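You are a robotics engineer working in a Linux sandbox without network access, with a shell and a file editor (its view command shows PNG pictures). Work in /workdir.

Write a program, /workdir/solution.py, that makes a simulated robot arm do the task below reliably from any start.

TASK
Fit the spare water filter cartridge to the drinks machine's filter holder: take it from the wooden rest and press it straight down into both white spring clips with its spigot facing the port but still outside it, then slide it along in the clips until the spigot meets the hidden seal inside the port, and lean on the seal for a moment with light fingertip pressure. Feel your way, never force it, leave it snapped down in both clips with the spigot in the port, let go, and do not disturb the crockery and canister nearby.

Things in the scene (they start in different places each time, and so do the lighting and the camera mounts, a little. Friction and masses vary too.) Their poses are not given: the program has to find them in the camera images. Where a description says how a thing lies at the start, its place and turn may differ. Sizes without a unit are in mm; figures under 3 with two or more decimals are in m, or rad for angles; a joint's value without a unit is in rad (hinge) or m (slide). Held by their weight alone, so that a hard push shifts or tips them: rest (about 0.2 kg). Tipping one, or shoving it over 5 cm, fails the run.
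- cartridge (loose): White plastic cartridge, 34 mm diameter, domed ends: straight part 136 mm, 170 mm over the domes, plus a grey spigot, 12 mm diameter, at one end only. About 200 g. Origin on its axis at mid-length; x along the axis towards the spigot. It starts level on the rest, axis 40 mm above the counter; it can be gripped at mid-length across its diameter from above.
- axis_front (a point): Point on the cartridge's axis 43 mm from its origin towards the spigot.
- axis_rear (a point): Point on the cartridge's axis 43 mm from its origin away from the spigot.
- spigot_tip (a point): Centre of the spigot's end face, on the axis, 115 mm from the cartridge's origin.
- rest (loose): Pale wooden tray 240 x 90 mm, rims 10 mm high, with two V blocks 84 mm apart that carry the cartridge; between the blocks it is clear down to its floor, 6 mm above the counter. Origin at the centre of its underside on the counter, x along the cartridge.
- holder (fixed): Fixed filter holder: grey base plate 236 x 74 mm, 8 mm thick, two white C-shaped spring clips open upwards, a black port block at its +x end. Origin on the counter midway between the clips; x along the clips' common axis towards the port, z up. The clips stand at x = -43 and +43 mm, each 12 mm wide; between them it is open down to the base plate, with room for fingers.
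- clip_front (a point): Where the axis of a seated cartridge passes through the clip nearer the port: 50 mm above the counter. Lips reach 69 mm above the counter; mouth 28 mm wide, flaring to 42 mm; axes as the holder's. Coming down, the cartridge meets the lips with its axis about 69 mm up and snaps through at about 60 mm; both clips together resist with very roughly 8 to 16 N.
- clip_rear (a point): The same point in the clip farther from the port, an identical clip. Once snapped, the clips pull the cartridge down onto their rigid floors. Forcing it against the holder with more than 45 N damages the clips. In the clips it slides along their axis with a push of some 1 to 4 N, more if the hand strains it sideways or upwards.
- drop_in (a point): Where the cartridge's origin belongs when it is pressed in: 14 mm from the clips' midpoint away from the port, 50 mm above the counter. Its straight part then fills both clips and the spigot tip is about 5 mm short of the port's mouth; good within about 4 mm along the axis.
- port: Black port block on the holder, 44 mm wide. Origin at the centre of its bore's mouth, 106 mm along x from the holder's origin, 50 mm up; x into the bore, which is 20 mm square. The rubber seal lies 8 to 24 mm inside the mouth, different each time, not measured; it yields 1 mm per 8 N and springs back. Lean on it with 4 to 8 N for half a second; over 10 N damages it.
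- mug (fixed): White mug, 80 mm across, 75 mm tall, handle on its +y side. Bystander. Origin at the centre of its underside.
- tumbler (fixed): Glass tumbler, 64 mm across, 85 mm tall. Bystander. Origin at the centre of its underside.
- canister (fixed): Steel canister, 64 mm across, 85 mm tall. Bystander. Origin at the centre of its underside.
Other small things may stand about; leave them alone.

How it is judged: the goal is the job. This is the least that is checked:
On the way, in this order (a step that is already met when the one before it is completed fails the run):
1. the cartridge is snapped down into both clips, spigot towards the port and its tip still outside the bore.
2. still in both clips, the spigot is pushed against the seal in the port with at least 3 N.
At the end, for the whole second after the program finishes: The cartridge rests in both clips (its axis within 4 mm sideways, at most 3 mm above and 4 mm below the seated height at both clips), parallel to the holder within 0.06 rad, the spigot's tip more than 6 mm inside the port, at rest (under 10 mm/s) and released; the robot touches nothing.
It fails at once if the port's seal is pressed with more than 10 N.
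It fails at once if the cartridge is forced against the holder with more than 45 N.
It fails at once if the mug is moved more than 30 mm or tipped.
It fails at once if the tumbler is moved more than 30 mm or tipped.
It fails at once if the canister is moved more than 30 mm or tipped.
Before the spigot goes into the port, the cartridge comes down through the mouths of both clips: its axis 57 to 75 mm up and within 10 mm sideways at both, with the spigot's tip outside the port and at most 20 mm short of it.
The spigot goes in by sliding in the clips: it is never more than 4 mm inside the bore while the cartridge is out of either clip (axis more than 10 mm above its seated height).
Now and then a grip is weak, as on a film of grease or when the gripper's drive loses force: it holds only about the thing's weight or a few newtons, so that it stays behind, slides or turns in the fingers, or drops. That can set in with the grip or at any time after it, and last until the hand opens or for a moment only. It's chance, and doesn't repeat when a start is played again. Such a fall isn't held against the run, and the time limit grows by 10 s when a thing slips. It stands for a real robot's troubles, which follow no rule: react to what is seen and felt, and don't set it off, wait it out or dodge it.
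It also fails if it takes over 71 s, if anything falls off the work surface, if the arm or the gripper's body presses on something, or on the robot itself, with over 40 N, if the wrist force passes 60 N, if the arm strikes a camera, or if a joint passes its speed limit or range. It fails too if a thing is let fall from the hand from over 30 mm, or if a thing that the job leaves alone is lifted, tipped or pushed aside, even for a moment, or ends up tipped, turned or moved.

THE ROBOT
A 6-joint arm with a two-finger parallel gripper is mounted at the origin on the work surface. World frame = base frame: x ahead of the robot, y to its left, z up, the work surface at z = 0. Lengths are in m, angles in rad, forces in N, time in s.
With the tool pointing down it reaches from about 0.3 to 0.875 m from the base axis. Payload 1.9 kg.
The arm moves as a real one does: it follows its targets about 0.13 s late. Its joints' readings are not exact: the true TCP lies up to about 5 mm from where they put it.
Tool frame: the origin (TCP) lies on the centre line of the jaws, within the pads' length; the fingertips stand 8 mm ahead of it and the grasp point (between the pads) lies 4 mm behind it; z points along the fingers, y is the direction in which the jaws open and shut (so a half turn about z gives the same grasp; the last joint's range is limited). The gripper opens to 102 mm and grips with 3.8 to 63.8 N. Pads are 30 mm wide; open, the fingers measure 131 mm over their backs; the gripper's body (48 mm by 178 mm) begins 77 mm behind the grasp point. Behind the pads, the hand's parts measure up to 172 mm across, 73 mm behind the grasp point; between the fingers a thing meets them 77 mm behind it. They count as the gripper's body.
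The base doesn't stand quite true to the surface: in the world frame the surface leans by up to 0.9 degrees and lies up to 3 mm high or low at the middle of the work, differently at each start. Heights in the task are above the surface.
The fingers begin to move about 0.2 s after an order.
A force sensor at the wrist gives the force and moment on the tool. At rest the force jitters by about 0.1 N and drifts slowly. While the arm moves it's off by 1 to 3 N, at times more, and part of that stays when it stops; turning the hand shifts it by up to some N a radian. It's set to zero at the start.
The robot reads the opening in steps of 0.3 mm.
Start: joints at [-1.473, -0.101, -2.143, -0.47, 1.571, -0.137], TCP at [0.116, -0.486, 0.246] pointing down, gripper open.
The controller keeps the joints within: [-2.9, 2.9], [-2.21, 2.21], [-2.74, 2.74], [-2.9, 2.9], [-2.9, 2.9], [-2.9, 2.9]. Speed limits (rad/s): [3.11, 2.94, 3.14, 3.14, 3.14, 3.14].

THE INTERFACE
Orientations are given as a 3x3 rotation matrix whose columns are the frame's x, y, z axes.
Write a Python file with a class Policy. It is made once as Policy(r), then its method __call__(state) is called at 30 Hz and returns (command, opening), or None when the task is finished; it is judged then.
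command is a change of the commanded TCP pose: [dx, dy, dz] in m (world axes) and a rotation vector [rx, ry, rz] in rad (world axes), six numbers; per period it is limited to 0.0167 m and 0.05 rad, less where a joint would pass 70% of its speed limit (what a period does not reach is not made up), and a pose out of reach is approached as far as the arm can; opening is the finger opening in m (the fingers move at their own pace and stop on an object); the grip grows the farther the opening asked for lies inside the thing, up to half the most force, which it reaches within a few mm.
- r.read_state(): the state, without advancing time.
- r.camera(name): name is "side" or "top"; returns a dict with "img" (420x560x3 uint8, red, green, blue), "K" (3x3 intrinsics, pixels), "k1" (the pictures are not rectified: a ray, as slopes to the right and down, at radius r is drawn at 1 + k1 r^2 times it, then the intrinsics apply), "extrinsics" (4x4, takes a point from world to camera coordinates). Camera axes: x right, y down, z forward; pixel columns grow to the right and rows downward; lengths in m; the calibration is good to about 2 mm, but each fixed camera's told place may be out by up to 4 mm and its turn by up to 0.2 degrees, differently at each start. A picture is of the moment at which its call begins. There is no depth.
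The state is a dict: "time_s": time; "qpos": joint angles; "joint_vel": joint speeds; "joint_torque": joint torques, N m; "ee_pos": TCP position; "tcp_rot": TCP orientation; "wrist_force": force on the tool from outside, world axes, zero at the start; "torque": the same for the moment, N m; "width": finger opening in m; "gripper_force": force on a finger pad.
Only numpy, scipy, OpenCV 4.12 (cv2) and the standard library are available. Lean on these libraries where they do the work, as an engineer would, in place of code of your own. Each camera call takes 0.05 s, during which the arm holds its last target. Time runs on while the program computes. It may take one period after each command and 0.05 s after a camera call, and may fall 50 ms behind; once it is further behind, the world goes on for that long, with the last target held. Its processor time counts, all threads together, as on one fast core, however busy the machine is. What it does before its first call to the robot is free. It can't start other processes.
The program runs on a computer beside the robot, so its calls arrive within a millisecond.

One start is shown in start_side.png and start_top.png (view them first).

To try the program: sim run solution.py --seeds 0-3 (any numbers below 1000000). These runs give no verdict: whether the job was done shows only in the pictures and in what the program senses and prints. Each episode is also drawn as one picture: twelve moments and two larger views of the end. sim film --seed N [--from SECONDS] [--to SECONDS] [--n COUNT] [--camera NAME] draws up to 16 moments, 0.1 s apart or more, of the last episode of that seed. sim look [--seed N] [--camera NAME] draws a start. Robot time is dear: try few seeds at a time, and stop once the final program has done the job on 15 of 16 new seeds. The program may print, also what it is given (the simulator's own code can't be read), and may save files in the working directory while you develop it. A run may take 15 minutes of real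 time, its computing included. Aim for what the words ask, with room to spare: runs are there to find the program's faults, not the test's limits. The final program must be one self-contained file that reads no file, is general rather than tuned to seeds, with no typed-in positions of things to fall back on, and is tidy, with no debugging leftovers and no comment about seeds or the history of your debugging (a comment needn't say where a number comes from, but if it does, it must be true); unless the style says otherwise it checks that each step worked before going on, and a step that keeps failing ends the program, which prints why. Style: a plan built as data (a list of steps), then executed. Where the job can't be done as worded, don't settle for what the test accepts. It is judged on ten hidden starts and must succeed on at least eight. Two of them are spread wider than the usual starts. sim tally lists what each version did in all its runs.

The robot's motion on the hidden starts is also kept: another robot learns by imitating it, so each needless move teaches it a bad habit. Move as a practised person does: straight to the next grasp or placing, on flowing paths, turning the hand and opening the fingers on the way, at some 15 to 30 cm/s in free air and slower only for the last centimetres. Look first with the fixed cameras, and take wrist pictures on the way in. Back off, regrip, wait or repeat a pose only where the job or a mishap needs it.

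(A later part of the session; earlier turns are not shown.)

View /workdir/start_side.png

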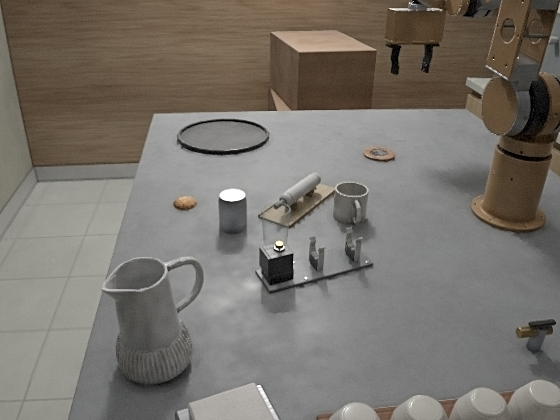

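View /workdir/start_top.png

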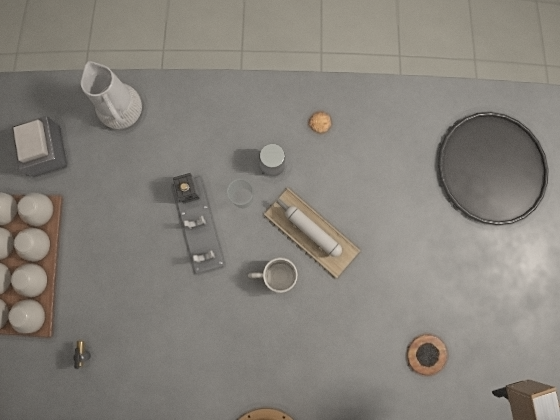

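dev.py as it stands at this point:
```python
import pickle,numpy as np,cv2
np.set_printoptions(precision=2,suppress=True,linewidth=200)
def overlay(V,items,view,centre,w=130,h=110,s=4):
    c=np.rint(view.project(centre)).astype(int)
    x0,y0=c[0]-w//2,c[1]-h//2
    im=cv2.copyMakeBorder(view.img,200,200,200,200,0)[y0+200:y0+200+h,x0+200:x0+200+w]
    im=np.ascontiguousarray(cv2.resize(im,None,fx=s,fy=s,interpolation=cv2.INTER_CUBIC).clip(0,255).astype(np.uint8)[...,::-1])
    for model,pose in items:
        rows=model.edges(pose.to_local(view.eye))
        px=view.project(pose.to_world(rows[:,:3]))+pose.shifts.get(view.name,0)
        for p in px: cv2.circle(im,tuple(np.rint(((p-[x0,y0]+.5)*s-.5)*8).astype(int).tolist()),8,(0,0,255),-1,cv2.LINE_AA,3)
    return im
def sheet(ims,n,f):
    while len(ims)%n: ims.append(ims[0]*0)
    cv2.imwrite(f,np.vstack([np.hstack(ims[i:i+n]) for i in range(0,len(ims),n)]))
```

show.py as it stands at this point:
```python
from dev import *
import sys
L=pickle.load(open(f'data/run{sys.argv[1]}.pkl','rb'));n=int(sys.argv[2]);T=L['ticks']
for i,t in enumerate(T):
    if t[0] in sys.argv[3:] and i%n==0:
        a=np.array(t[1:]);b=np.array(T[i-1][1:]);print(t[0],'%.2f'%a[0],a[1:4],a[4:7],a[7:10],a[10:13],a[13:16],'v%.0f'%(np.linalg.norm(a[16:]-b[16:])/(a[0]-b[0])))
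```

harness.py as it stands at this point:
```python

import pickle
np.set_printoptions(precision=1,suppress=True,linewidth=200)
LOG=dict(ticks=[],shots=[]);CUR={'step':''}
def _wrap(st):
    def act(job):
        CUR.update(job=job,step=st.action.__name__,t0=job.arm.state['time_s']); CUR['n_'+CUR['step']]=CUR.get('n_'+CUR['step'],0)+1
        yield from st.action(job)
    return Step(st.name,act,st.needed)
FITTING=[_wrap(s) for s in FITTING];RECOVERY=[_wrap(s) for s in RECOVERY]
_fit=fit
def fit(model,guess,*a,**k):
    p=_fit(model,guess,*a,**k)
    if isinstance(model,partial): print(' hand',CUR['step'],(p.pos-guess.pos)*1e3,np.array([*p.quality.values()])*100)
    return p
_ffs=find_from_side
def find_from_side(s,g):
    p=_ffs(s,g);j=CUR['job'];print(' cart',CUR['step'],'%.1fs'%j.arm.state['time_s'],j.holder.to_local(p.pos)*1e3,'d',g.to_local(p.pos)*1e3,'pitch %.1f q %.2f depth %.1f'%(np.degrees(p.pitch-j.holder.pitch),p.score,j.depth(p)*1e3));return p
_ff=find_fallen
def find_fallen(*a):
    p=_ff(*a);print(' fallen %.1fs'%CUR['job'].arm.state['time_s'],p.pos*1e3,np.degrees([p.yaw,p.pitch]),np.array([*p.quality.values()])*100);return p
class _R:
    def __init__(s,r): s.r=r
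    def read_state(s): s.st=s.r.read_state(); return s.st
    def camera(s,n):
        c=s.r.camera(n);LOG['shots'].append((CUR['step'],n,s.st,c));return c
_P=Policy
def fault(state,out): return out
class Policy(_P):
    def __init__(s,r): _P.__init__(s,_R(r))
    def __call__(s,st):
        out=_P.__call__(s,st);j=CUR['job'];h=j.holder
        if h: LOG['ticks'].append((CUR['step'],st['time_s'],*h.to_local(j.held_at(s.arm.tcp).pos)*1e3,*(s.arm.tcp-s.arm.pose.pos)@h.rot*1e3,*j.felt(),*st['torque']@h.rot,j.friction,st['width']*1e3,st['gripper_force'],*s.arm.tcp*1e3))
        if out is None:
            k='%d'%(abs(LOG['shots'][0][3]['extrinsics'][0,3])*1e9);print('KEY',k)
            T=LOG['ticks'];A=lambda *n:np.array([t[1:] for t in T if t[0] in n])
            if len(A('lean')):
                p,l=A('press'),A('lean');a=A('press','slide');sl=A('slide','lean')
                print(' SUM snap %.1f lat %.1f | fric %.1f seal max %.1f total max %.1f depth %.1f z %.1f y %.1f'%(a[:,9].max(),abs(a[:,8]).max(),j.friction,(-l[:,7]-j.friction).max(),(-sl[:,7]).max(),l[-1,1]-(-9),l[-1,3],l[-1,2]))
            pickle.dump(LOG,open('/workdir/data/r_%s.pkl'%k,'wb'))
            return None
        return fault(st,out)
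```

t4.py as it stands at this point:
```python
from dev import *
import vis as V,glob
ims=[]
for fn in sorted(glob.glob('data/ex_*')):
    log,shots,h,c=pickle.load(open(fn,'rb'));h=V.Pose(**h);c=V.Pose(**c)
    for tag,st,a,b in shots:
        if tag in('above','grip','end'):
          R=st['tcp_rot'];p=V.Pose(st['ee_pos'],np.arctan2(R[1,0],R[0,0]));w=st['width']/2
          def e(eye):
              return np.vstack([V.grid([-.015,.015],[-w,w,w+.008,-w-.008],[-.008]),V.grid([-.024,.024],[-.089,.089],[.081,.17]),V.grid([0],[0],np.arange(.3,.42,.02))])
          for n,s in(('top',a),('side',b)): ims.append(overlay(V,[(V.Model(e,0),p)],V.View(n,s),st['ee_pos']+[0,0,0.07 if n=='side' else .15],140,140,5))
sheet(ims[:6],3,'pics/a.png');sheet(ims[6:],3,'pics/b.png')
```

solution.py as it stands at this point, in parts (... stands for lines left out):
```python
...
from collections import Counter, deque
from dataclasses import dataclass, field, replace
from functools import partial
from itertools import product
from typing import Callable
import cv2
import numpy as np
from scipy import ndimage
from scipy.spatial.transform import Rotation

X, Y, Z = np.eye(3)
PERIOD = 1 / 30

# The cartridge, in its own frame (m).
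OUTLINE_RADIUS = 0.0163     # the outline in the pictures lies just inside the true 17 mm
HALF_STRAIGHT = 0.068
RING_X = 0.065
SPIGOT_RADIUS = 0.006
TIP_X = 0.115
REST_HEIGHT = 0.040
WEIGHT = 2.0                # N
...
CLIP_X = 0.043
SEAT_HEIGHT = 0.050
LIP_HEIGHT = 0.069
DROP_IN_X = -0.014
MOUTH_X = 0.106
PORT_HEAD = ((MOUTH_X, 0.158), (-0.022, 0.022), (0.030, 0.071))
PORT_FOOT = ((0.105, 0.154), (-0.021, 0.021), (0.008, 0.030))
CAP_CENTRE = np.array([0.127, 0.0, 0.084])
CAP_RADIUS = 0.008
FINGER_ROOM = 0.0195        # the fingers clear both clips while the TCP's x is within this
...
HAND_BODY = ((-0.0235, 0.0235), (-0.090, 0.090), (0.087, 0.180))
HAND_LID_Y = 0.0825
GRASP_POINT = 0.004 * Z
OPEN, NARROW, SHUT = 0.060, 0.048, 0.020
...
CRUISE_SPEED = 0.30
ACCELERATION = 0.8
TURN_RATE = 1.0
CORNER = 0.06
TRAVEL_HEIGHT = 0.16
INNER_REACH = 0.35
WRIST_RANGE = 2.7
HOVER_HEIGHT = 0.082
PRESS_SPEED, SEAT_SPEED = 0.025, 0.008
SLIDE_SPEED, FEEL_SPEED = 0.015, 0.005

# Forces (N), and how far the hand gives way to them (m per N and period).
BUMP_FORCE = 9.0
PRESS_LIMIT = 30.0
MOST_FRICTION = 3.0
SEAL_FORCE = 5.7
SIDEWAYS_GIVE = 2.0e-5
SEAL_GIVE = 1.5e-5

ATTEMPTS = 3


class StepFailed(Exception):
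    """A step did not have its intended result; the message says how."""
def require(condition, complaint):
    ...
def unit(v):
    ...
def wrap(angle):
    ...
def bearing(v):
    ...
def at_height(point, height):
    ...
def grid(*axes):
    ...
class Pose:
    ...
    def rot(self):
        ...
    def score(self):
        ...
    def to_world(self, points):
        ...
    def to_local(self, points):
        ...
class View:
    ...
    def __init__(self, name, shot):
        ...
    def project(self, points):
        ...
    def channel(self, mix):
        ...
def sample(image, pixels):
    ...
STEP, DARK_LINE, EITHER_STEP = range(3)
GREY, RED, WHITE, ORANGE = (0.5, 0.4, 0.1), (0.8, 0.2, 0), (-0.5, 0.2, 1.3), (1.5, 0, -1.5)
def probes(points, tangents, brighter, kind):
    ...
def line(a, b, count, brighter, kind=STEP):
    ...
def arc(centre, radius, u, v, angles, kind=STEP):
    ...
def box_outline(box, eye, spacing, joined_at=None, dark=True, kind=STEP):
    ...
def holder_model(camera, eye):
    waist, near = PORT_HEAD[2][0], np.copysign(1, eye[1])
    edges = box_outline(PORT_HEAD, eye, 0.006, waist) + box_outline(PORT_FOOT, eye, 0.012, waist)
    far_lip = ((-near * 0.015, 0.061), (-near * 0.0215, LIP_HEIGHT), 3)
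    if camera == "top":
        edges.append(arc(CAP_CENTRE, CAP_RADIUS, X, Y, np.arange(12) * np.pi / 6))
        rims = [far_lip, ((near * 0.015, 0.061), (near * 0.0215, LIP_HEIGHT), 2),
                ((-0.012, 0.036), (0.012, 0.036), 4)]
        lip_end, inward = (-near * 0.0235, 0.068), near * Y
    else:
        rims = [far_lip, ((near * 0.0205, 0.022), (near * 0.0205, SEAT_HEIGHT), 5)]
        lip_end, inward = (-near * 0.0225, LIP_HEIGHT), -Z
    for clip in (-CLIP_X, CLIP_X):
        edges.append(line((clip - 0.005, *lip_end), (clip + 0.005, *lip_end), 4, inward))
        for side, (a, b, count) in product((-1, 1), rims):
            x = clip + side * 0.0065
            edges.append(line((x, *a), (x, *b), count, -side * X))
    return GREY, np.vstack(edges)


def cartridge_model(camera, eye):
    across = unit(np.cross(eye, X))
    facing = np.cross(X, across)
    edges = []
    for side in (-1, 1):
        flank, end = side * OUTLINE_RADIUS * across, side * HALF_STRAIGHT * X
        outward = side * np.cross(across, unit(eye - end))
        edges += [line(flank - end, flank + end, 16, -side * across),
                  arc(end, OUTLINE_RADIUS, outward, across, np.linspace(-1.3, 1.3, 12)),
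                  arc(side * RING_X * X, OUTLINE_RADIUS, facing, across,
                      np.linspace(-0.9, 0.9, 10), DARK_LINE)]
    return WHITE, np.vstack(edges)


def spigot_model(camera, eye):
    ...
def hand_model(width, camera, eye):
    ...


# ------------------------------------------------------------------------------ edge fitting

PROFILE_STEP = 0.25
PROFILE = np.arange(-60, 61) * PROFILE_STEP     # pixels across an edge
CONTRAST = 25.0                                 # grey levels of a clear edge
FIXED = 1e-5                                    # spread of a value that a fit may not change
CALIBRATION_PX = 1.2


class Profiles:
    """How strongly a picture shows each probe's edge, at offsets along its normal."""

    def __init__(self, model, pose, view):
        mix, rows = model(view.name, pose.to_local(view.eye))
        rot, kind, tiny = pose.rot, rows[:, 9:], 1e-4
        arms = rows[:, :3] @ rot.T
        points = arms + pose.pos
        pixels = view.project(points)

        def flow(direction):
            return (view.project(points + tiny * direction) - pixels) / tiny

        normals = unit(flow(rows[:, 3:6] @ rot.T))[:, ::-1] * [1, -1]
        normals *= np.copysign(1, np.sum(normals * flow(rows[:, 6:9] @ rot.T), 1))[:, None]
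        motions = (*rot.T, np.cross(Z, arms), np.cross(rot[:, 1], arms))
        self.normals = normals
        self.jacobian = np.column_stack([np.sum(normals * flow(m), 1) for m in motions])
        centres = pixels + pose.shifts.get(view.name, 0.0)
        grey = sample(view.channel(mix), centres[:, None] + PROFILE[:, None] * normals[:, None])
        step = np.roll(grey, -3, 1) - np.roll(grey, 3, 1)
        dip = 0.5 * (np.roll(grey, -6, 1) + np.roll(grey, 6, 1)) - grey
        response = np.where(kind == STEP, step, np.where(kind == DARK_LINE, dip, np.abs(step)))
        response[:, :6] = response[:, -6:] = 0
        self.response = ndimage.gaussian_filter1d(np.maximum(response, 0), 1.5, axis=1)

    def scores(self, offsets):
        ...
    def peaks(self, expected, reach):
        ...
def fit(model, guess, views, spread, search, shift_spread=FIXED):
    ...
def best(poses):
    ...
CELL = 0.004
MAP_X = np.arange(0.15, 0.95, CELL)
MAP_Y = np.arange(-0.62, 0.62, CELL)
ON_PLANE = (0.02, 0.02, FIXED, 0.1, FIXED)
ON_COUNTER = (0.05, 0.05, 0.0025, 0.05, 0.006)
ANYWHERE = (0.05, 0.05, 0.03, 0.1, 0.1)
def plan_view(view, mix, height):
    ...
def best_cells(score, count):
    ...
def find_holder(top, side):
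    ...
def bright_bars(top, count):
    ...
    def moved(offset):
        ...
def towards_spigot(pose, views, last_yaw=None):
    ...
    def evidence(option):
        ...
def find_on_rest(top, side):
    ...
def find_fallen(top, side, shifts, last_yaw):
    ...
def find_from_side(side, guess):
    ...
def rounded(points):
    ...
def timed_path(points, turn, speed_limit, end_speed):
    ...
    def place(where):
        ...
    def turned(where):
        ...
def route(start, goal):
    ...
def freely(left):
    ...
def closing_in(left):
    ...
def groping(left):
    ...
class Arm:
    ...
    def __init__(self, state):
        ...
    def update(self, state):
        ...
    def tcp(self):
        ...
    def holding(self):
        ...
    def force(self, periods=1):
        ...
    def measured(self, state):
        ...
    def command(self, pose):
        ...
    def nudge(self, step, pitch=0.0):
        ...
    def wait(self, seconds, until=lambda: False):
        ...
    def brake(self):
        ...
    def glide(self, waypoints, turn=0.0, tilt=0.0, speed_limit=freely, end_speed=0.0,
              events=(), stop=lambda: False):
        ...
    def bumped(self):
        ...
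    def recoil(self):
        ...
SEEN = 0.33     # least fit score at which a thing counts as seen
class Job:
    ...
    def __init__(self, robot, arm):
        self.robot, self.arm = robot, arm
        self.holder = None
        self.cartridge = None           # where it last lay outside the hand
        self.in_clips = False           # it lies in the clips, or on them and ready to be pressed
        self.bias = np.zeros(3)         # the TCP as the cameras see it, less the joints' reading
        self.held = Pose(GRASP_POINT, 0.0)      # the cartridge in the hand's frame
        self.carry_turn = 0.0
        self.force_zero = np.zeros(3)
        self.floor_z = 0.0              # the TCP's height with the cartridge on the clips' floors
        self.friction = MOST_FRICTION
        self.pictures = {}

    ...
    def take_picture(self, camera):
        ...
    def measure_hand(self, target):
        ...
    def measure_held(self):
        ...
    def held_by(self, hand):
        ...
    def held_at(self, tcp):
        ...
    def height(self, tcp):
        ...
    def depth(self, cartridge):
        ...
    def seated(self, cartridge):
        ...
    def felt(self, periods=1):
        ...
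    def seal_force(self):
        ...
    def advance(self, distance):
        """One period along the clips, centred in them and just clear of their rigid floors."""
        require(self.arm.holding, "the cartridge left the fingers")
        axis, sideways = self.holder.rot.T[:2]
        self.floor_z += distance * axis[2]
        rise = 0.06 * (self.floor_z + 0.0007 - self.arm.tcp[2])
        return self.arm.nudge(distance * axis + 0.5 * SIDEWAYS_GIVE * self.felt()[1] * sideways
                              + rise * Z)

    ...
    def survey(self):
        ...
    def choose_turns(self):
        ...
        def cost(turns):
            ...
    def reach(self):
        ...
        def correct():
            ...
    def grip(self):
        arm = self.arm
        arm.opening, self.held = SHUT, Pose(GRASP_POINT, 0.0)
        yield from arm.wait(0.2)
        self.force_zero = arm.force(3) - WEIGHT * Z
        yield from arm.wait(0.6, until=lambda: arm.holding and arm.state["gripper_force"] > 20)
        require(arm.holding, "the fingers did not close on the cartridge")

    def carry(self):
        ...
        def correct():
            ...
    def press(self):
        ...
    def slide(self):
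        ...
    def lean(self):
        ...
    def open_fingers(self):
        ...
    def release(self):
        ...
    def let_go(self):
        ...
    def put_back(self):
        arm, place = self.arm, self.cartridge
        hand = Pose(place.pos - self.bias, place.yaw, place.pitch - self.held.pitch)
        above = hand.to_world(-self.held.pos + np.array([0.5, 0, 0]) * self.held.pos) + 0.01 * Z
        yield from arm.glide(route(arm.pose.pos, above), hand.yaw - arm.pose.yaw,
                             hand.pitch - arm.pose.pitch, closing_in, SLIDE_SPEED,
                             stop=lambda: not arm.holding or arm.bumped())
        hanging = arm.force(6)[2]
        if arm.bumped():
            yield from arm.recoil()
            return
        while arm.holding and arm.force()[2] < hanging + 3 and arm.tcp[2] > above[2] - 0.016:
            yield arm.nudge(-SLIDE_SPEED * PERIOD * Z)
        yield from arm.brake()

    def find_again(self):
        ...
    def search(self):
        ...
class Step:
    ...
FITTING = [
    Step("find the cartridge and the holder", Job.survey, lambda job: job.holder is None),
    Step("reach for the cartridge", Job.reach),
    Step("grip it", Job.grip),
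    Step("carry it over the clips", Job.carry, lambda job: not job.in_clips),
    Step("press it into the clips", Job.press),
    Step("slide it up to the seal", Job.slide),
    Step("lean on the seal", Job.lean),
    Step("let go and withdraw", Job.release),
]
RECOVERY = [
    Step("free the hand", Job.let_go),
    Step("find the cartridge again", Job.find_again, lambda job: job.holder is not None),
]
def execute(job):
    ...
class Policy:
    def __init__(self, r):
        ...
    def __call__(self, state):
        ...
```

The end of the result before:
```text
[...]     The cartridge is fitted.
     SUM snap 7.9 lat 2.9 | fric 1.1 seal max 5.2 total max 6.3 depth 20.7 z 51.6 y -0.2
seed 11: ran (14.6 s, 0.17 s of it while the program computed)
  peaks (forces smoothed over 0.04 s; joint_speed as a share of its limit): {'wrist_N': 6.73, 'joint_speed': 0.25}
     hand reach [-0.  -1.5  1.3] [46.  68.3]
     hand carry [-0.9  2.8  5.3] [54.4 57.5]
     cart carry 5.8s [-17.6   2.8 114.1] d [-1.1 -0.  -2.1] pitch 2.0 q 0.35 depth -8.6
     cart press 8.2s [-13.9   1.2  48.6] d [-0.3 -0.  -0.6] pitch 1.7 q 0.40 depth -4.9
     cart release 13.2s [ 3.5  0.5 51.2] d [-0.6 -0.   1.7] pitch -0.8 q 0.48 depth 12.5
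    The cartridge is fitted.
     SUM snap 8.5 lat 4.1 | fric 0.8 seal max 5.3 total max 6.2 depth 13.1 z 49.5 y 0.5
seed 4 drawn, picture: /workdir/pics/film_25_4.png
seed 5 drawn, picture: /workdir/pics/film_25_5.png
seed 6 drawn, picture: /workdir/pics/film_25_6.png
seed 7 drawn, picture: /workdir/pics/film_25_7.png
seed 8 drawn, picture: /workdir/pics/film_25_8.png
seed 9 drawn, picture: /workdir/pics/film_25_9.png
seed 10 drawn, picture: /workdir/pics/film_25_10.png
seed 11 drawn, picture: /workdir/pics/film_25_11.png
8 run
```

```bash
cd /workdir; cat > t6.py <<'E'
from dev import *
import solution as V,sys
from dataclasses import replace
cv2.setNumThreads(1)
class M:
    def __init__(s,m,n): s.edges=lambda eye:m(n,eye)[1]
class Rb:
    def __init__(s,sh): s.sh=sh;s.i=0
    def read_state(s): return s.sh[s.i][2]
    def camera(s,n): s.i+=1; assert s.sh[s.i-1][1]==n; return s.sh[s.i-1][3]
ims=[]
for sd in sys.argv[1:]:
    sh=pickle.load(open(f'data/run{sd}.pkl','rb'))['shots'];r=Rb(sh);j=V.Job(r,V.Arm(sh[0][2]));list(j.survey());print(sd,'survey',np.array([*j.holder.quality.values(),*j.cartridge.quality.values()]),j.cartridge.pos*1e3)
    done=set()
    for i,(step,n,st,c) in enumerate(sh):
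        if n!='side' or step in done or step not in('reach','carry','press','release'):continue
        done.add(step);j.arm=V.Arm(st);j.arm.pose=V.Pose(j.arm.tcp,j.holder.yaw)
        if step in('reach','carry'): r.i=i-1;j.take_picture('top');j.measure_hand(j.holder if step=='carry' else j.cartridge)
        else: r.i=i;j.take_picture('side')
        side,hand=j.pictures['side'];g=j.held_by(replace(hand,pos=hand.pos+j.bias))
        if step=='release': g.pos=j.holder.to_world([*j.holder.to_local(g.pos)[:2],.05])
        p=V.find_from_side(side,g);print('   ',step,g.to_local(p.pos)*1e3,'%.1f q %.2f'%(np.degrees(p.pitch-g.pitch),p.score))
        if step in('carry','press'): ims.append(overlay(V,[(M(V.cartridge_model,'side'),p)],side,g.pos,130,80,5))
sheet(ims[:12],3,'pics/a.png')
E
python3 t6.py 4 8 11 10 7 6 3; python3 show.py 6 4 slide | head -26
```

View /workdir/pics/a.png

```text
4 survey [0.9  0.67 0.95 0.64] [ 550.54 -269.94   39.86]
    reach [ -1.73  -0.   -23.65] 3.1 q 0.27
    carry [ 0.39 -0.    5.63] 1.3 q 0.27
8 survey [0.76 0.53 0.79 0.44] [ 535.2  -291.77   40.28]
    reach [ -5.5    0.   -16.19] -3.0 q 0.32
    carry [ 0.03 -0.   -1.36] 0.8 q 0.29
11 survey [0.82 0.47 0.91 0.55] [ 507.47 -276.69   38.55]
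    reach [10.8  0.  -3.9] -34.1 q 0.24
    carry [-1.11 -0.   -2.06] 1.8 q 0.35
    press [-1.43 -0.   -0.1 ] 1.4 q 0.41
    release [-3.71 -0.    1.18] 2.1 q 0.50
10 survey [0.82 0.78 0.88 0.76] [ 550.32 -169.92   37.7 ]
    reach [ 8.76 -0.   -2.56] -33.7 q 0.23
    carry [-1.95 -0.   -1.8 ] 1.0 q 0.48
    press [-1.95 -0.   -3.12] 2.8 q 0.57
    release [-3.11 -0.    1.11] 2.8 q 0.68
7 survey [0.89 0.84 0.9  0.69] [526.03  94.82  40.54]
    reach [ 18.39   0.   -23.94] -18.9 q 0.29
    carry [-0.95 -0.    1.82] 0.6 q 0.47
    press [-0.65 -0.    0.28] -0.6 q 0.51
    release [-2.2  -0.   -1.68] -2.6 q 0.56
6 survey [0.83 0.71 0.83 0.56] [ 587.53 -167.19   40.18]
    reach [ -7.39   0.   -11.85] -29.4 q 0.26
    carry [-0.8 -0.  -1.6] 0.5 q 0.53
    press [-0.5  -0.   -1.07] 0.6 q 0.56
    release [-1.46  0.    2.65] 0.3 q 0.59
3 survey [0.83 0.82 0.79 0.86] [434.05 231.67  37.59]
    reach [ 10.93   0.   -20.95] -35.8 q 0.19
    carry [-0.7  -0.    0.03] -0.7 q 0.52
    press [-0.5  -0.   -0.24] -1.4 q 0.61
    release [-3.07 -0.   -0.27] -0.5 q 0.79
slide 8.39 [-13.69   1.42  52.8 ] [-1.32 -0.55 -0.42] [-0.9  -0.77  2.36] [-0.18  0.38 -0.03] [ 3.   33.7  31.87] v0
slide 8.53 [-13.1    1.65  53.  ] [-2.73 -0.28 -0.35] [-0.58 -1.55 -1.31] [-0.35  0.18 -0.05] [ 3.   33.7  31.88] v8
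slide 8.66 [-11.44   1.89  53.11] [-3.07  0.07 -0.34] [-0.87 -2.51 -1.52] [-0.51  0.24 -0.08] [ 3.   33.7  31.88] v16
slide 8.79 [-9.05  1.67 53.32] [-2.48 -0.06 -0.18] [-0.55 -2.11 -1.53] [-0.46  0.22 -0.07] [ 0.83 33.7  31.88] v19
slide 8.93 [-7.    1.57 53.52] [-1.59 -0.07  0.  ] [-0.89 -2.06 -1.64] [-0.41  0.22 -0.08] [ 0.68 33.7  31.88] v13
slide 9.06 [-5.7   1.51 53.57] [-1.02 -0.06  0.08] [-0.65 -1.68 -1.74] [-0.34  0.23 -0.06] [ 0.68 33.7  31.88] v8
slide 9.19 [-4.87  1.48 53.61] [-0.86 -0.03  0.14] [-0.85 -1.69 -2.02] [-0.32  0.23 -0.06] [ 0.68 33.7  31.88] v5
slide 9.32 [-4.18  1.45 53.63] [-0.83  0.01  0.19] [-0.52 -1.78 -2.05] [-0.27  0.22 -0.06] [ 0.65 33.7  31.88] v5
slide 9.46 [-3.45  1.4  53.65] [-0.77  0.03  0.25] [-0.2  -1.82 -1.17] [-0.27  0.07 -0.08] [ 0.74 33.38 31.91] v6
slide 9.59 [-2.26  1.53 54.16] [-0.25  0.21  0.89] [-0.19 -1.2   0.63] [-0.23  0.16 -0.04] [ 0.55 33.7  21.78] v7
slide 9.72 [-1.59  1.5  54.13] [-0.24  0.23  1.01] [-1.32 -1.    3.19] [-0.22  0.33 -0.06] [ 0.54 33.7  21.75] v6
slide 9.86 [-0.96  1.48 53.93] [-0.29  0.25  0.95] [-0.96 -0.42  3.37] [-0.09  0.25 -0.06] [ 0.54 33.7  21.75] v5
slide 9.99 [-0.45  1.41 53.61] [-0.44  0.18  0.68] [-0.97  0.19  3.52] [ 0.02  0.2  -0.08] [ 0.55 33.7  21.75] v5
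slide 10.12 [ 0.13  1.35 53.45] [-0.32  0.12  0.52] [-2.06 -0.15  5.9 ] [-0.08  0.45 -0.07] [ 0.58 33.38 31.9 ] v5
slide 10.26 [ 0.63  1.32 53.44] [-0.06  0.1   0.5 ] [-1.95 -0.38  6.43] [-0.07  0.48 -0.07] [ 0.58 33.38 31.9 ] v3
slide 10.39 [ 0.88  1.31 53.43] [-0.05  0.1   0.48] [-2.61 -0.34  6.99] [-0.07  0.52 -0.06] [ 0.58 33.38 31.9 ] v2
slide 10.53 [ 1.1   1.29 53.42] [-0.05  0.09  0.45] [-2.53 -0.1   7.59] [-0.05  0.52 -0.08] [ 0.58 33.38 31.9 ] v2
slide 10.66 [ 1.32  1.28 53.43] [-0.06  0.09  0.44] [-2.64 -0.26  7.65] [-0.04  0.56 -0.07] [ 0.58 33.38 31.9 ] v2
slide 10.79 [ 1.52  1.27 53.43] [-0.06  0.09  0.42] [-2.75 -0.25  7.51] [-0.05  0.53 -0.08] [ 0.58 33.38 31.9 ] v2
slide 10.93 [ 1.72  1.25 53.42] [-0.08  0.08  0.41] [-2.8  -0.13  7.59] [-0.04  0.55 -0.07] [ 0.58 33.38 31.9 ] v2
slide 11.06 [ 1.92  1.24 53.42] [-0.08  0.07  0.39] [-2.75 -0.02  7.35] [-0.04  0.54 -0.07] [ 0.58 33.38 31.9 ] v2
slide 11.19 [ 2.12  1.23 53.42] [-0.1   0.06  0.37] [-2.79 -0.28  7.34] [-0.01  0.53 -0.06] [ 0.58 33.38 31.9 ] v1
slide 12.62 [ 1.48  0.25 52.65] [ 1.47 -0.29 -0.38] [-1.64  3.    3.73] [ 0.63  0.49 -0.07] [ 0.58 33.38 31.9 ] v4
slide 12.76 [ 0.88  0.18 52.83] [ 2.87 -0.5  -0.36] [ 1.71  3.67 -2.04] [ 0.76 -0.28 -0.04] [ 0.58 33.38 31.89] v10
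slide 12.89 [-1.66  0.2  52.74] [ 2.33 -0.64 -0.58] [ 1.27  3.97 -1.62] [ 0.73 -0.27 -0.05] [ 0.58 33.38 31.89] v20
slide 13.03 [-3.84  0.43 53.04] [ 0.82 -0.55 -0.4 ] [ 1.31  3.23 -2.65] [ 0.65 -0.2  -0.04] [ 3.   33.38 31.89] v15
```

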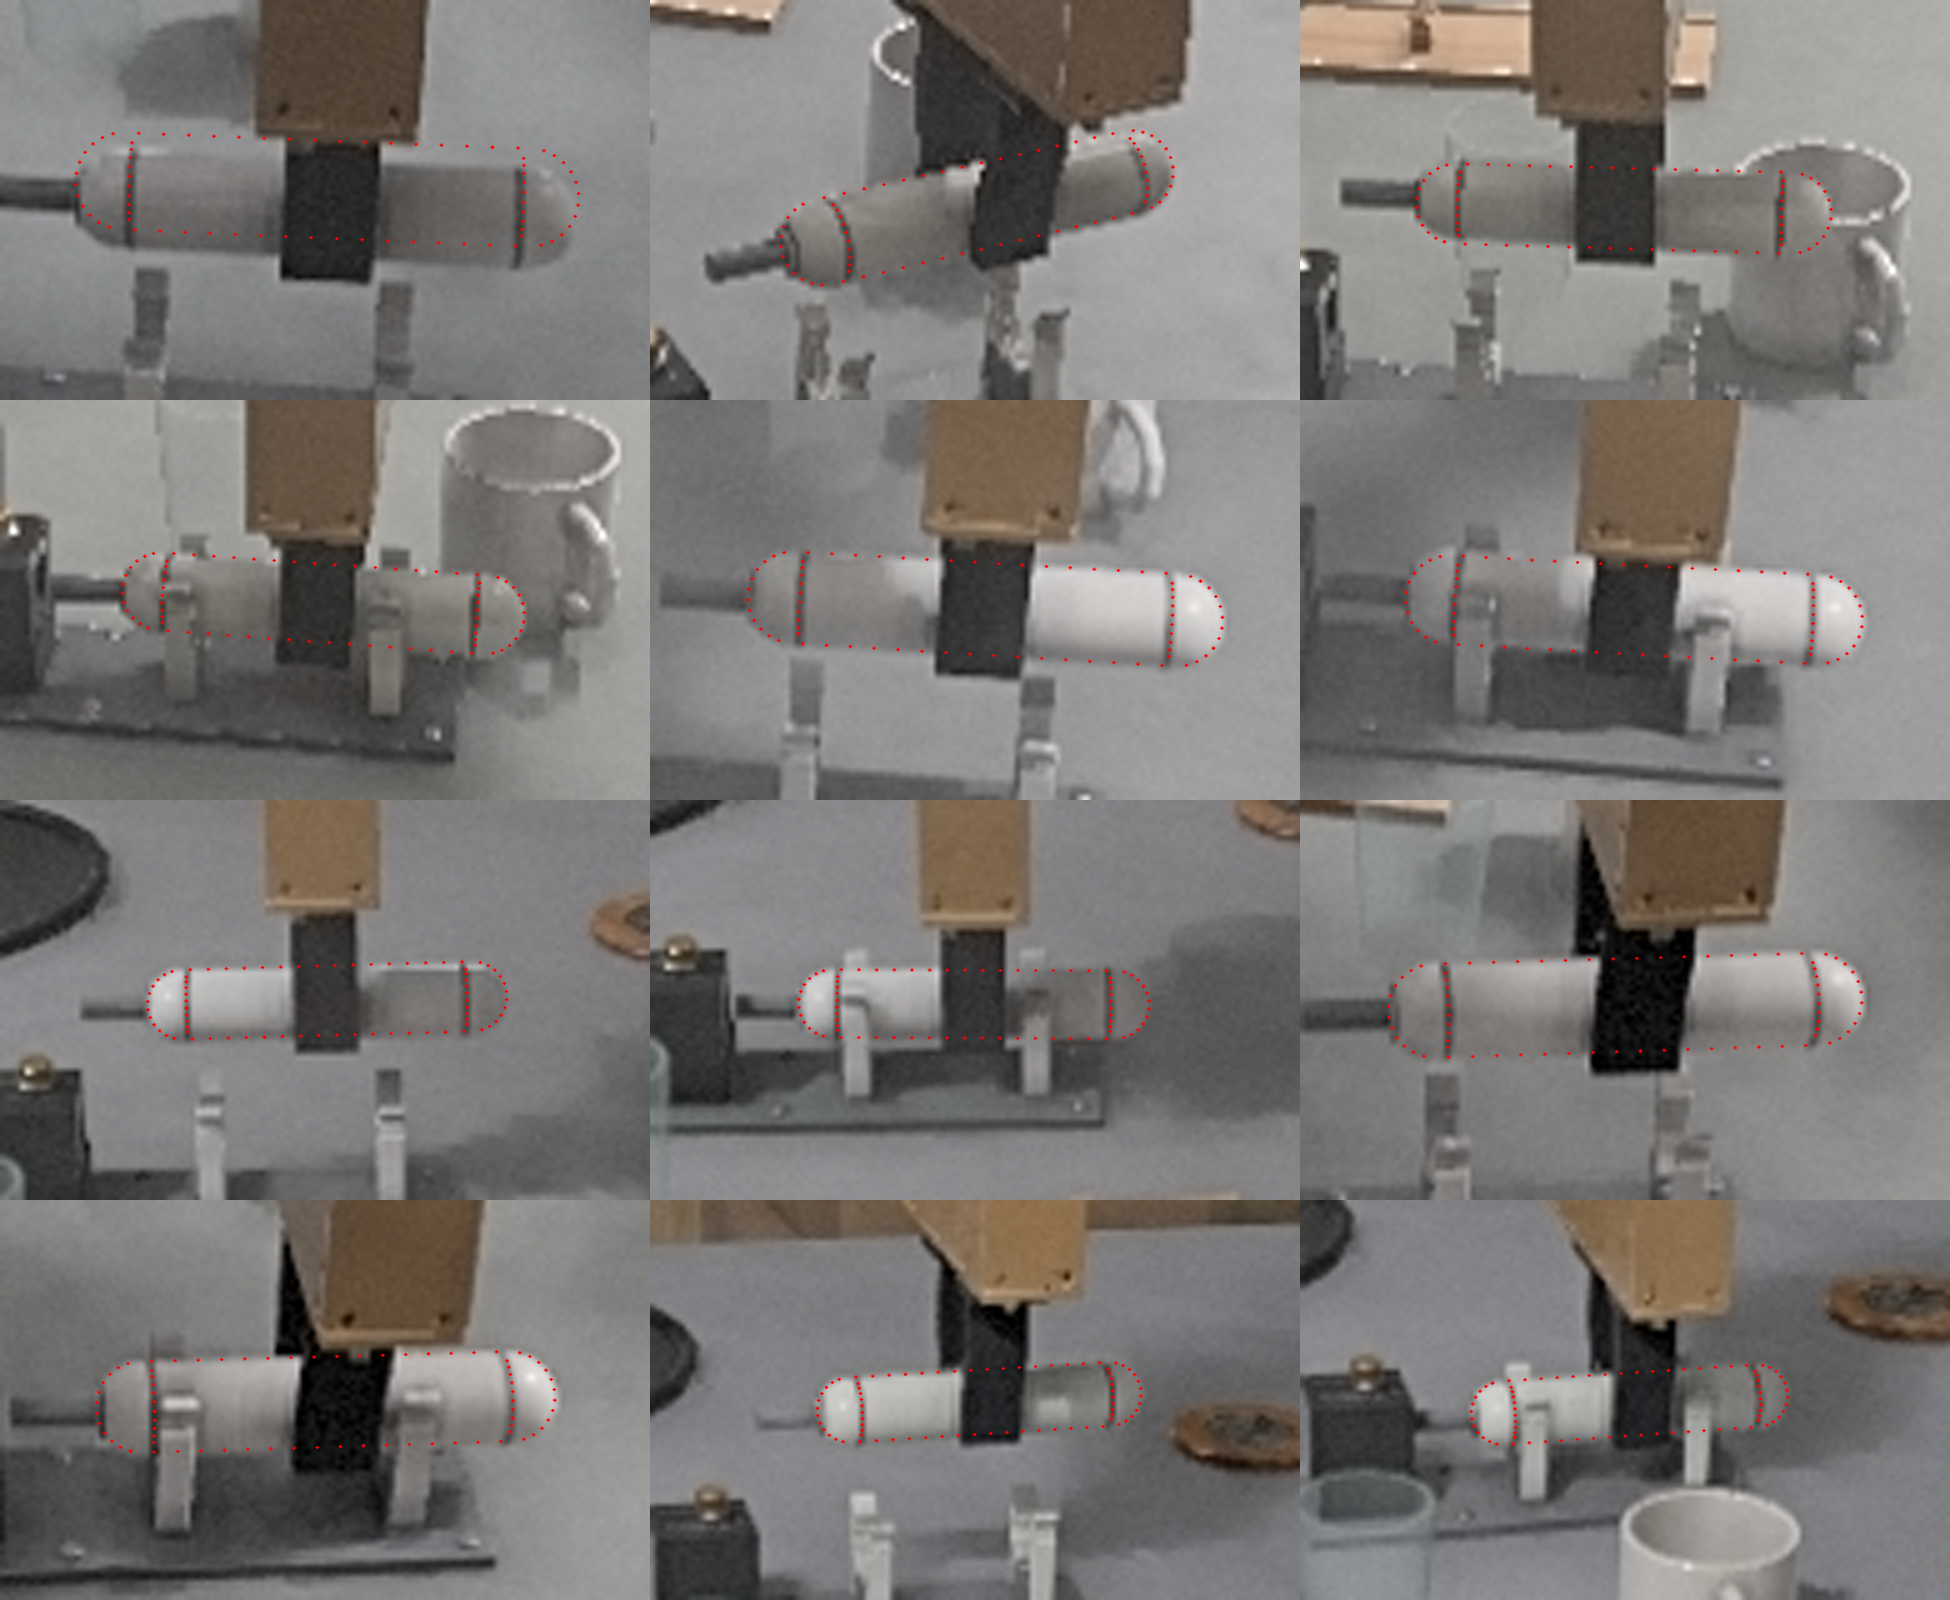

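```bash
cd /workdir; cat > ed.py <<'E'
s=open('solution.py').read()
def R(a,b):
    global s
    assert a in s,a; s=s.replace(a,b); open('solution.py','w').write(s)
E
python3 - <<'E'
from ed import R
R('''        normals = unit(flow(rows[:, 3:6] @ rot.T))[:, ::-1] * [1, -1]
''','''        tangents = unit(flow(rows[:, 3:6] @ rot.T))
        normals = tangents[:, ::-1] * [1, -1]
''')
R('''        grey = sample(view.channel(mix), centres[:, None] + PROFILE[:, None] * normals[:, None])
        step = np.roll(grey, -3, 1) - np.roll(grey, 3, 1)
''','''        spots = centres[:, None] + PROFILE[:, None] * normals[:, None]
        grey, tint = (np.mean([sample(view.channel(blend), spots + aside * tangents[:, None])
                               for aside in (-0.7, 0.7)], axis=0) for blend in (mix, ORANGE))
        step, tint_step = (np.roll(v, -3, 1) - np.roll(v, 3, 1) for v in (grey, tint))
''')
R('''        response = np.where(kind == STEP, step, np.where(kind == DARK_LINE, dip, np.abs(step)))
''','''        response = np.select([kind == STEP, kind == DARK_LINE], [step, dip],
                             np.hypot(step, tint_step) - NOISE)
''')
R('''FIXED = 1e-5 ''','''NOISE = 4.0                                     # grey levels of no edge
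FIXED = 1e-5 ''')
R('''    facing = np.cross(X, across)
    edges = []
''','''    facing = np.cross(X, across)
    # From above it is brighter than its surroundings; from the side it may be in shade.
    mix, kind = (WHITE, STEP) if camera == "top" else (GREY, EITHER_STEP)
    edges = []
''')
R('16, -side * across),','16, -side * across, kind),')
R('np.linspace(-1.3, 1.3, 12)),','np.linspace(-1.3, 1.3, 12), kind),')
R('''DARK_LINE)]
    return WHITE,''','''DARK_LINE)]
    return mix,''')
R('OUTLINE_RADIUS = 0.0163','OUTLINE_RADIUS = 0.0166')
R('''        lip_end, inward = (-near * 0.0235, 0.068), near * Y''','''        lip_end, inward, kind = (-near * 0.0235, 0.068), near * Y, STEP''')
R('''        lip_end, inward = (-near * 0.0225, LIP_HEIGHT), -Z''','''        lip_end, inward, kind = (-near * 0.0225, LIP_HEIGHT), -Z, EITHER_STEP''')
R('4, inward))','4, inward, kind))');R('count, -side * X))','count, -side * X, kind))')
R('''        self.floor_z += distance * axis[2]
        rise = 0.06 * (self.floor_z + 0.0007 - self.arm.tcp[2])
''','''        relief = UPWARD_GIVE * max(self.felt()[2] - 1.5, 0)
        self.floor_z += distance * axis[2] + relief
        rise = relief + 0.06 * (self.floor_z + 0.0006 - self.arm.tcp[2])
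''')
R('SEAL_GIVE = 1.5e-5','UPWARD_GIVE = 1.0e-5\nSEAL_GIVE = 1.5e-5')
R('''        self.held = Pose(GRASP_POINT, 0.0)      #''','''        self.grasp_bias = self.bias     # the same where the cartridge was gripped
        self.held = Pose(GRASP_POINT, 0.0)      #''')
R('''        arm.opening, self.held = SHUT, Pose(GRASP_POINT, 0.0)
''','''        arm.opening, self.held, self.grasp_bias = SHUT, Pose(GRASP_POINT, 0.0), self.bias
''')
R('''        arm, place = self.arm, self.cartridge
''','''        arm, place, self.bias = self.arm, self.cartridge, self.grasp_bias
''')
E
sed -i "s/if step=='release': g.pos=\(.*\)/if step=='release': print('    neg %.2f'%V.find_from_side(side,g).score);g.pos=\1;g.pitch=j.holder.pitch/" t6.py; python3 t6.py 4 8 11 10 7 6 3 1 2 5 9
```

View /workdir/pics/a.png

```text
4 survey [0.9  0.64 0.95 0.69] [ 550.88 -270.44   38.97]
    reach [29.55  0.   -4.39] 32.4 q 0.33
    carry [ 0.64 -0.   -2.57] 0.7 q 0.55
8 survey [0.77 0.64 0.77 0.69] [ 535.41 -290.81   40.26]
    reach [ -0.85  -0.   -14.18] -29.1 q 0.31
    carry [ 0.85 -0.   -2.32] 0.3 q 0.56
11 survey [0.82 0.45 0.91 0.65] [ 507.6  -276.77   37.95]
    reach [  4.64   0.   -10.05] -37.2 q 0.29
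    carry [-1.12 -0.   -1.74] -0.0 q 0.57
    press [-1.31 -0.   -1.24] 2.1 q 0.51
    neg 0.27
    release [-3.61 -0.    0.54] -0.1 q 0.55
10 survey [0.83 0.74 0.88 0.75] [ 550.49 -170.19   37.17]
    reach [ 7.39 -0.   -2.96] -34.9 q 0.24
    carry [-1.84 -0.   -2.4 ] 1.1 q 0.61
    press [-1.72 -0.   -2.29] 1.6 q 0.60
    neg 0.20
    release [-3.01 -0.    1.22] 0.8 q 0.67
7 survey [0.9  0.82 0.89 0.74] [526.12  94.85  40.  ]
    reach [ 2.85 -0.   -8.41] -28.7 q 0.29
    carry [-0.71 -0.   -0.54] -1.4 q 0.60
    press [-0.47 -0.    0.45] -0.2 q 0.55
    neg 0.17
    release [-2.45 -0.    1.51] -0.5 q 0.58
6 survey [0.83 0.69 0.83 0.69] [ 587.67 -167.05   39.7 ]
    reach [ -5.38  -0.   -16.  ] -25.7 q 0.37
    carry [-0.74 -0.   -1.99] 0.5 q 0.56
    press [-0.47 -0.   -1.74] 0.7 q 0.63
    neg 0.22
    release [-1.4   0.    2.37] 0.2 q 0.62
3 survey [0.83 0.82 0.79 0.86] [433.98 231.25  37.17]
    reach [-18.24   0.    -0.23] -33.6 q 0.22
    carry [-0.58 -0.   -0.72] -0.7 q 0.59
    press [-0.42 -0.   -0.52] -1.3 q 0.57
    neg 0.17
    release [-2.98 -0.   -0.52] -0.5 q 0.77
1 survey [0.79 0.91 0.78 0.8 ] [490.39 332.55  40.01]
    reach [ 2.58  0.   -8.02] 5.6 q 0.22
    carry [ 0.58 -0.   -1.36] 0.2 q 0.59
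    press [ 0.24 -0.   -1.27] 0.3 q 0.65
    neg 0.24
    release [-1.73  0.   -0.18] 0.4 q 0.77
2 survey [0.78 0.87 0.89 0.79] [ 499.8  -281.64   36.02]
    reach [-11.85   0.   -14.45] -35.7 q 0.40
    carry [-1.75 -0.    0.94] 0.5 q 0.75
    press [-1.   -0.   -0.01] 0.2 q 0.81
    neg 0.21
    release [-3.22 -0.    1.27] -0.0 q 0.88
5 survey [0.84 0.77 0.89 0.8 ] [590.97 130.02  38.93]
    reach [  0.9   0.  -18.4] -20.2 q 0.35
    carry [-0.8  -0.   -3.04] 0.5 q 0.73
    press [-0.49 -0.   -2.28] -0.1 q 0.68
    neg 0.17
    release [-3.63 -0.    1.68] 0.1 q 0.79
9 survey [0.8  0.73 0.85 0.76] [532.85  80.74  36.02]
    reach [  8.87   0.   -19.63] -22.4 q 0.29
    carry [-0.34 -0.    0.51] 0.3 q 0.65
    press [-0.68 -0.    0.75] 1.1 q 0.66
    neg 0.19
    release [-2.65 -0.    1.75] 0.4 q 0.78
```

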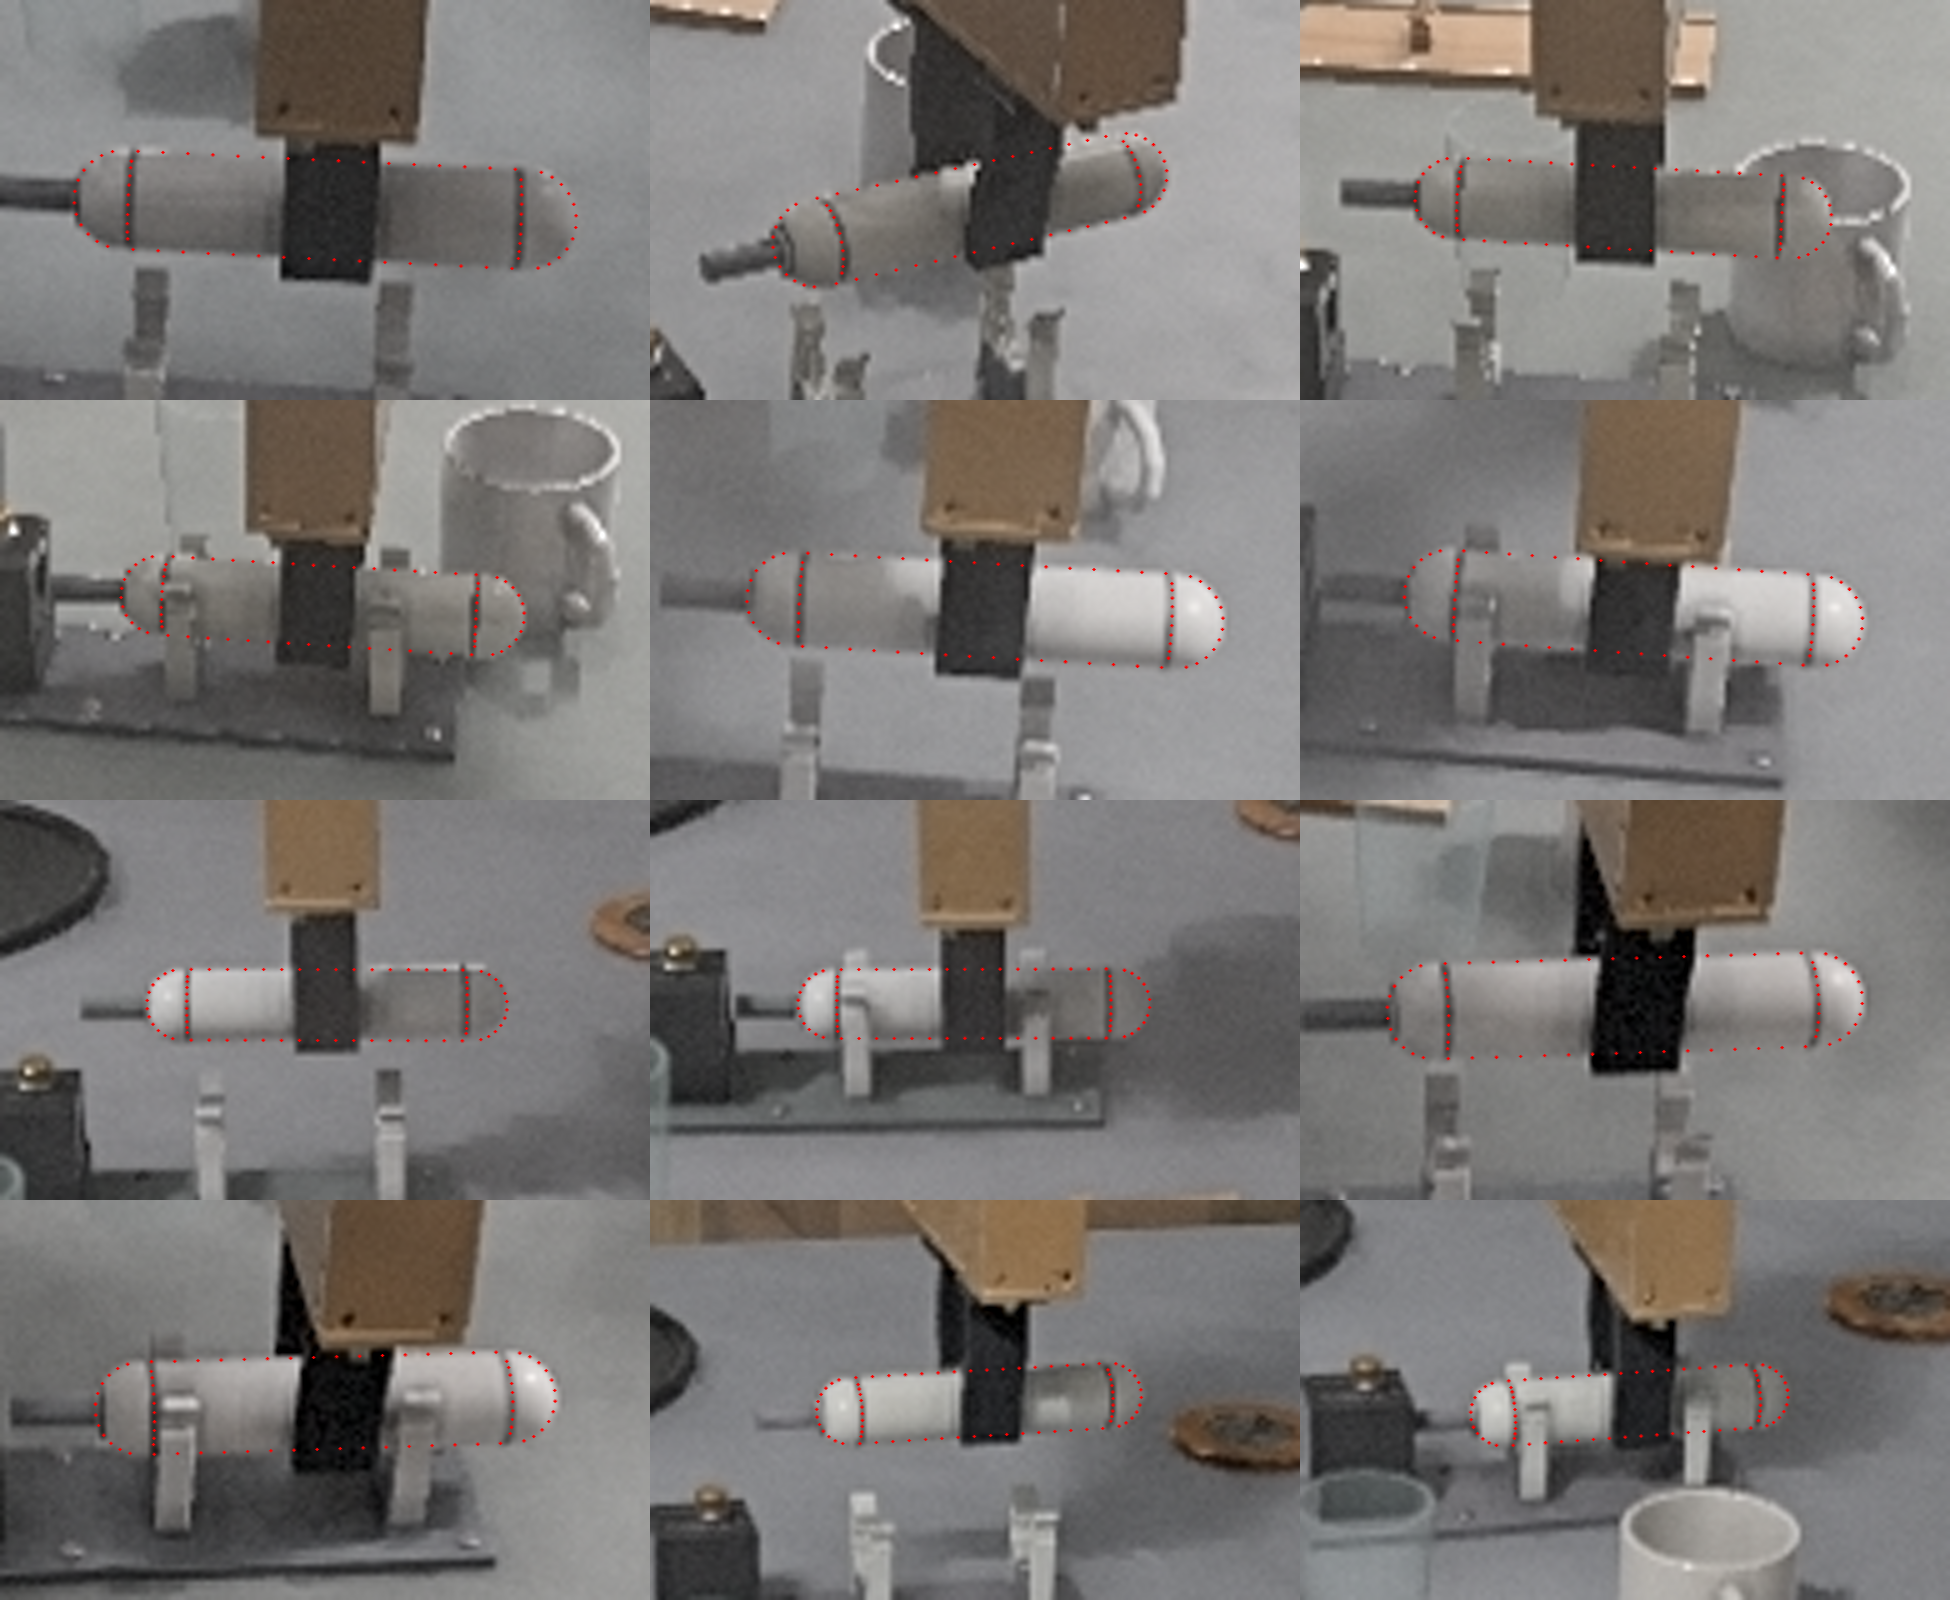

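```bash
cd /workdir; cat > t7.py <<'E'
from dev import *
import sys
for sd in sys.argv[1:]:
    T=pickle.load(open(f'data/run{sd}.pkl','rb'))['ticks'];i=[k for k,t in enumerate(T) if t[0]=='press'];j=[k for k,t in enumerate(T) if t[0]=='slide'][0]
    a=np.array([t[1:] for t in T[i[0]:j+3]]);F=a[:,7:10];M=a[:,10:13]-a[5:12,10:13].mean(0)
    L=np.polyfit(F[:,1],M[:,0],1)[0]
    m=M[:,1]+.19*F[:,0]-a[:,1]*1e-3*F[:,2]
    print(sd,'L%.3f'%L,F[-7:,2],m[-7:],'at peak',m[np.argmax(F[:-6,2])].round(2))
E
python3 t7.py 1 2 3 5 6 7 9 10 11
```

```text
1 L0.190 [-0.39 -0.23  3.04  6.27  8.78  2.3   0.94] [0.03 0.04 0.2  0.25 0.31 0.18 0.09] at peak 0.04
2 L0.193 [-0.36 -0.29  1.75  5.12  5.52  2.73  1.8 ] [-0.04  0.    0.02  0.09  0.05  0.04 -0.01] at peak 0.01
3 L0.191 [1.48 2.43 3.42 4.58 8.62 2.17 1.17] [-0.08 -0.11 -0.16 -0.18 -0.17 -0.26 -0.24] at peak 0.03
5 L0.198 [1.6  2.55 3.52 4.74 5.74 4.19 2.12] [-0.03 -0.07 -0.08 -0.13 -0.17 -0.16 -0.19] at peak 0.08
6 L0.199 [-0.46 -0.37  1.44  4.23  4.7   2.91  2.36] [-0.04 -0.    0.07  0.21  0.23  0.19  0.2 ] at peak 0.01
7 L0.190 [-0.74 -0.17  1.86  4.68  8.31  3.61  1.56] [-0.01  0.02  0.1   0.22  0.26  0.19  0.1 ] at peak -0.04
9 L0.194 [-0.66 -0.43  2.81  5.41  8.46  5.04  3.8 ] [0.01 0.03 0.14 0.24 0.29 0.26 0.17] at peak 0.02
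10 L0.191 [-0.68  0.24  2.92  4.45  5.31  4.32  3.48] [-0.07 -0.01  0.12  0.21  0.24  0.29  0.24] at peak -0.09
11 L0.193 [-0.73 -0.35 -0.16  4.04  5.33  1.96  0.38] [-0.    0.04  0.09  0.18  0.24  0.17  0.18] at peak -0.07
```

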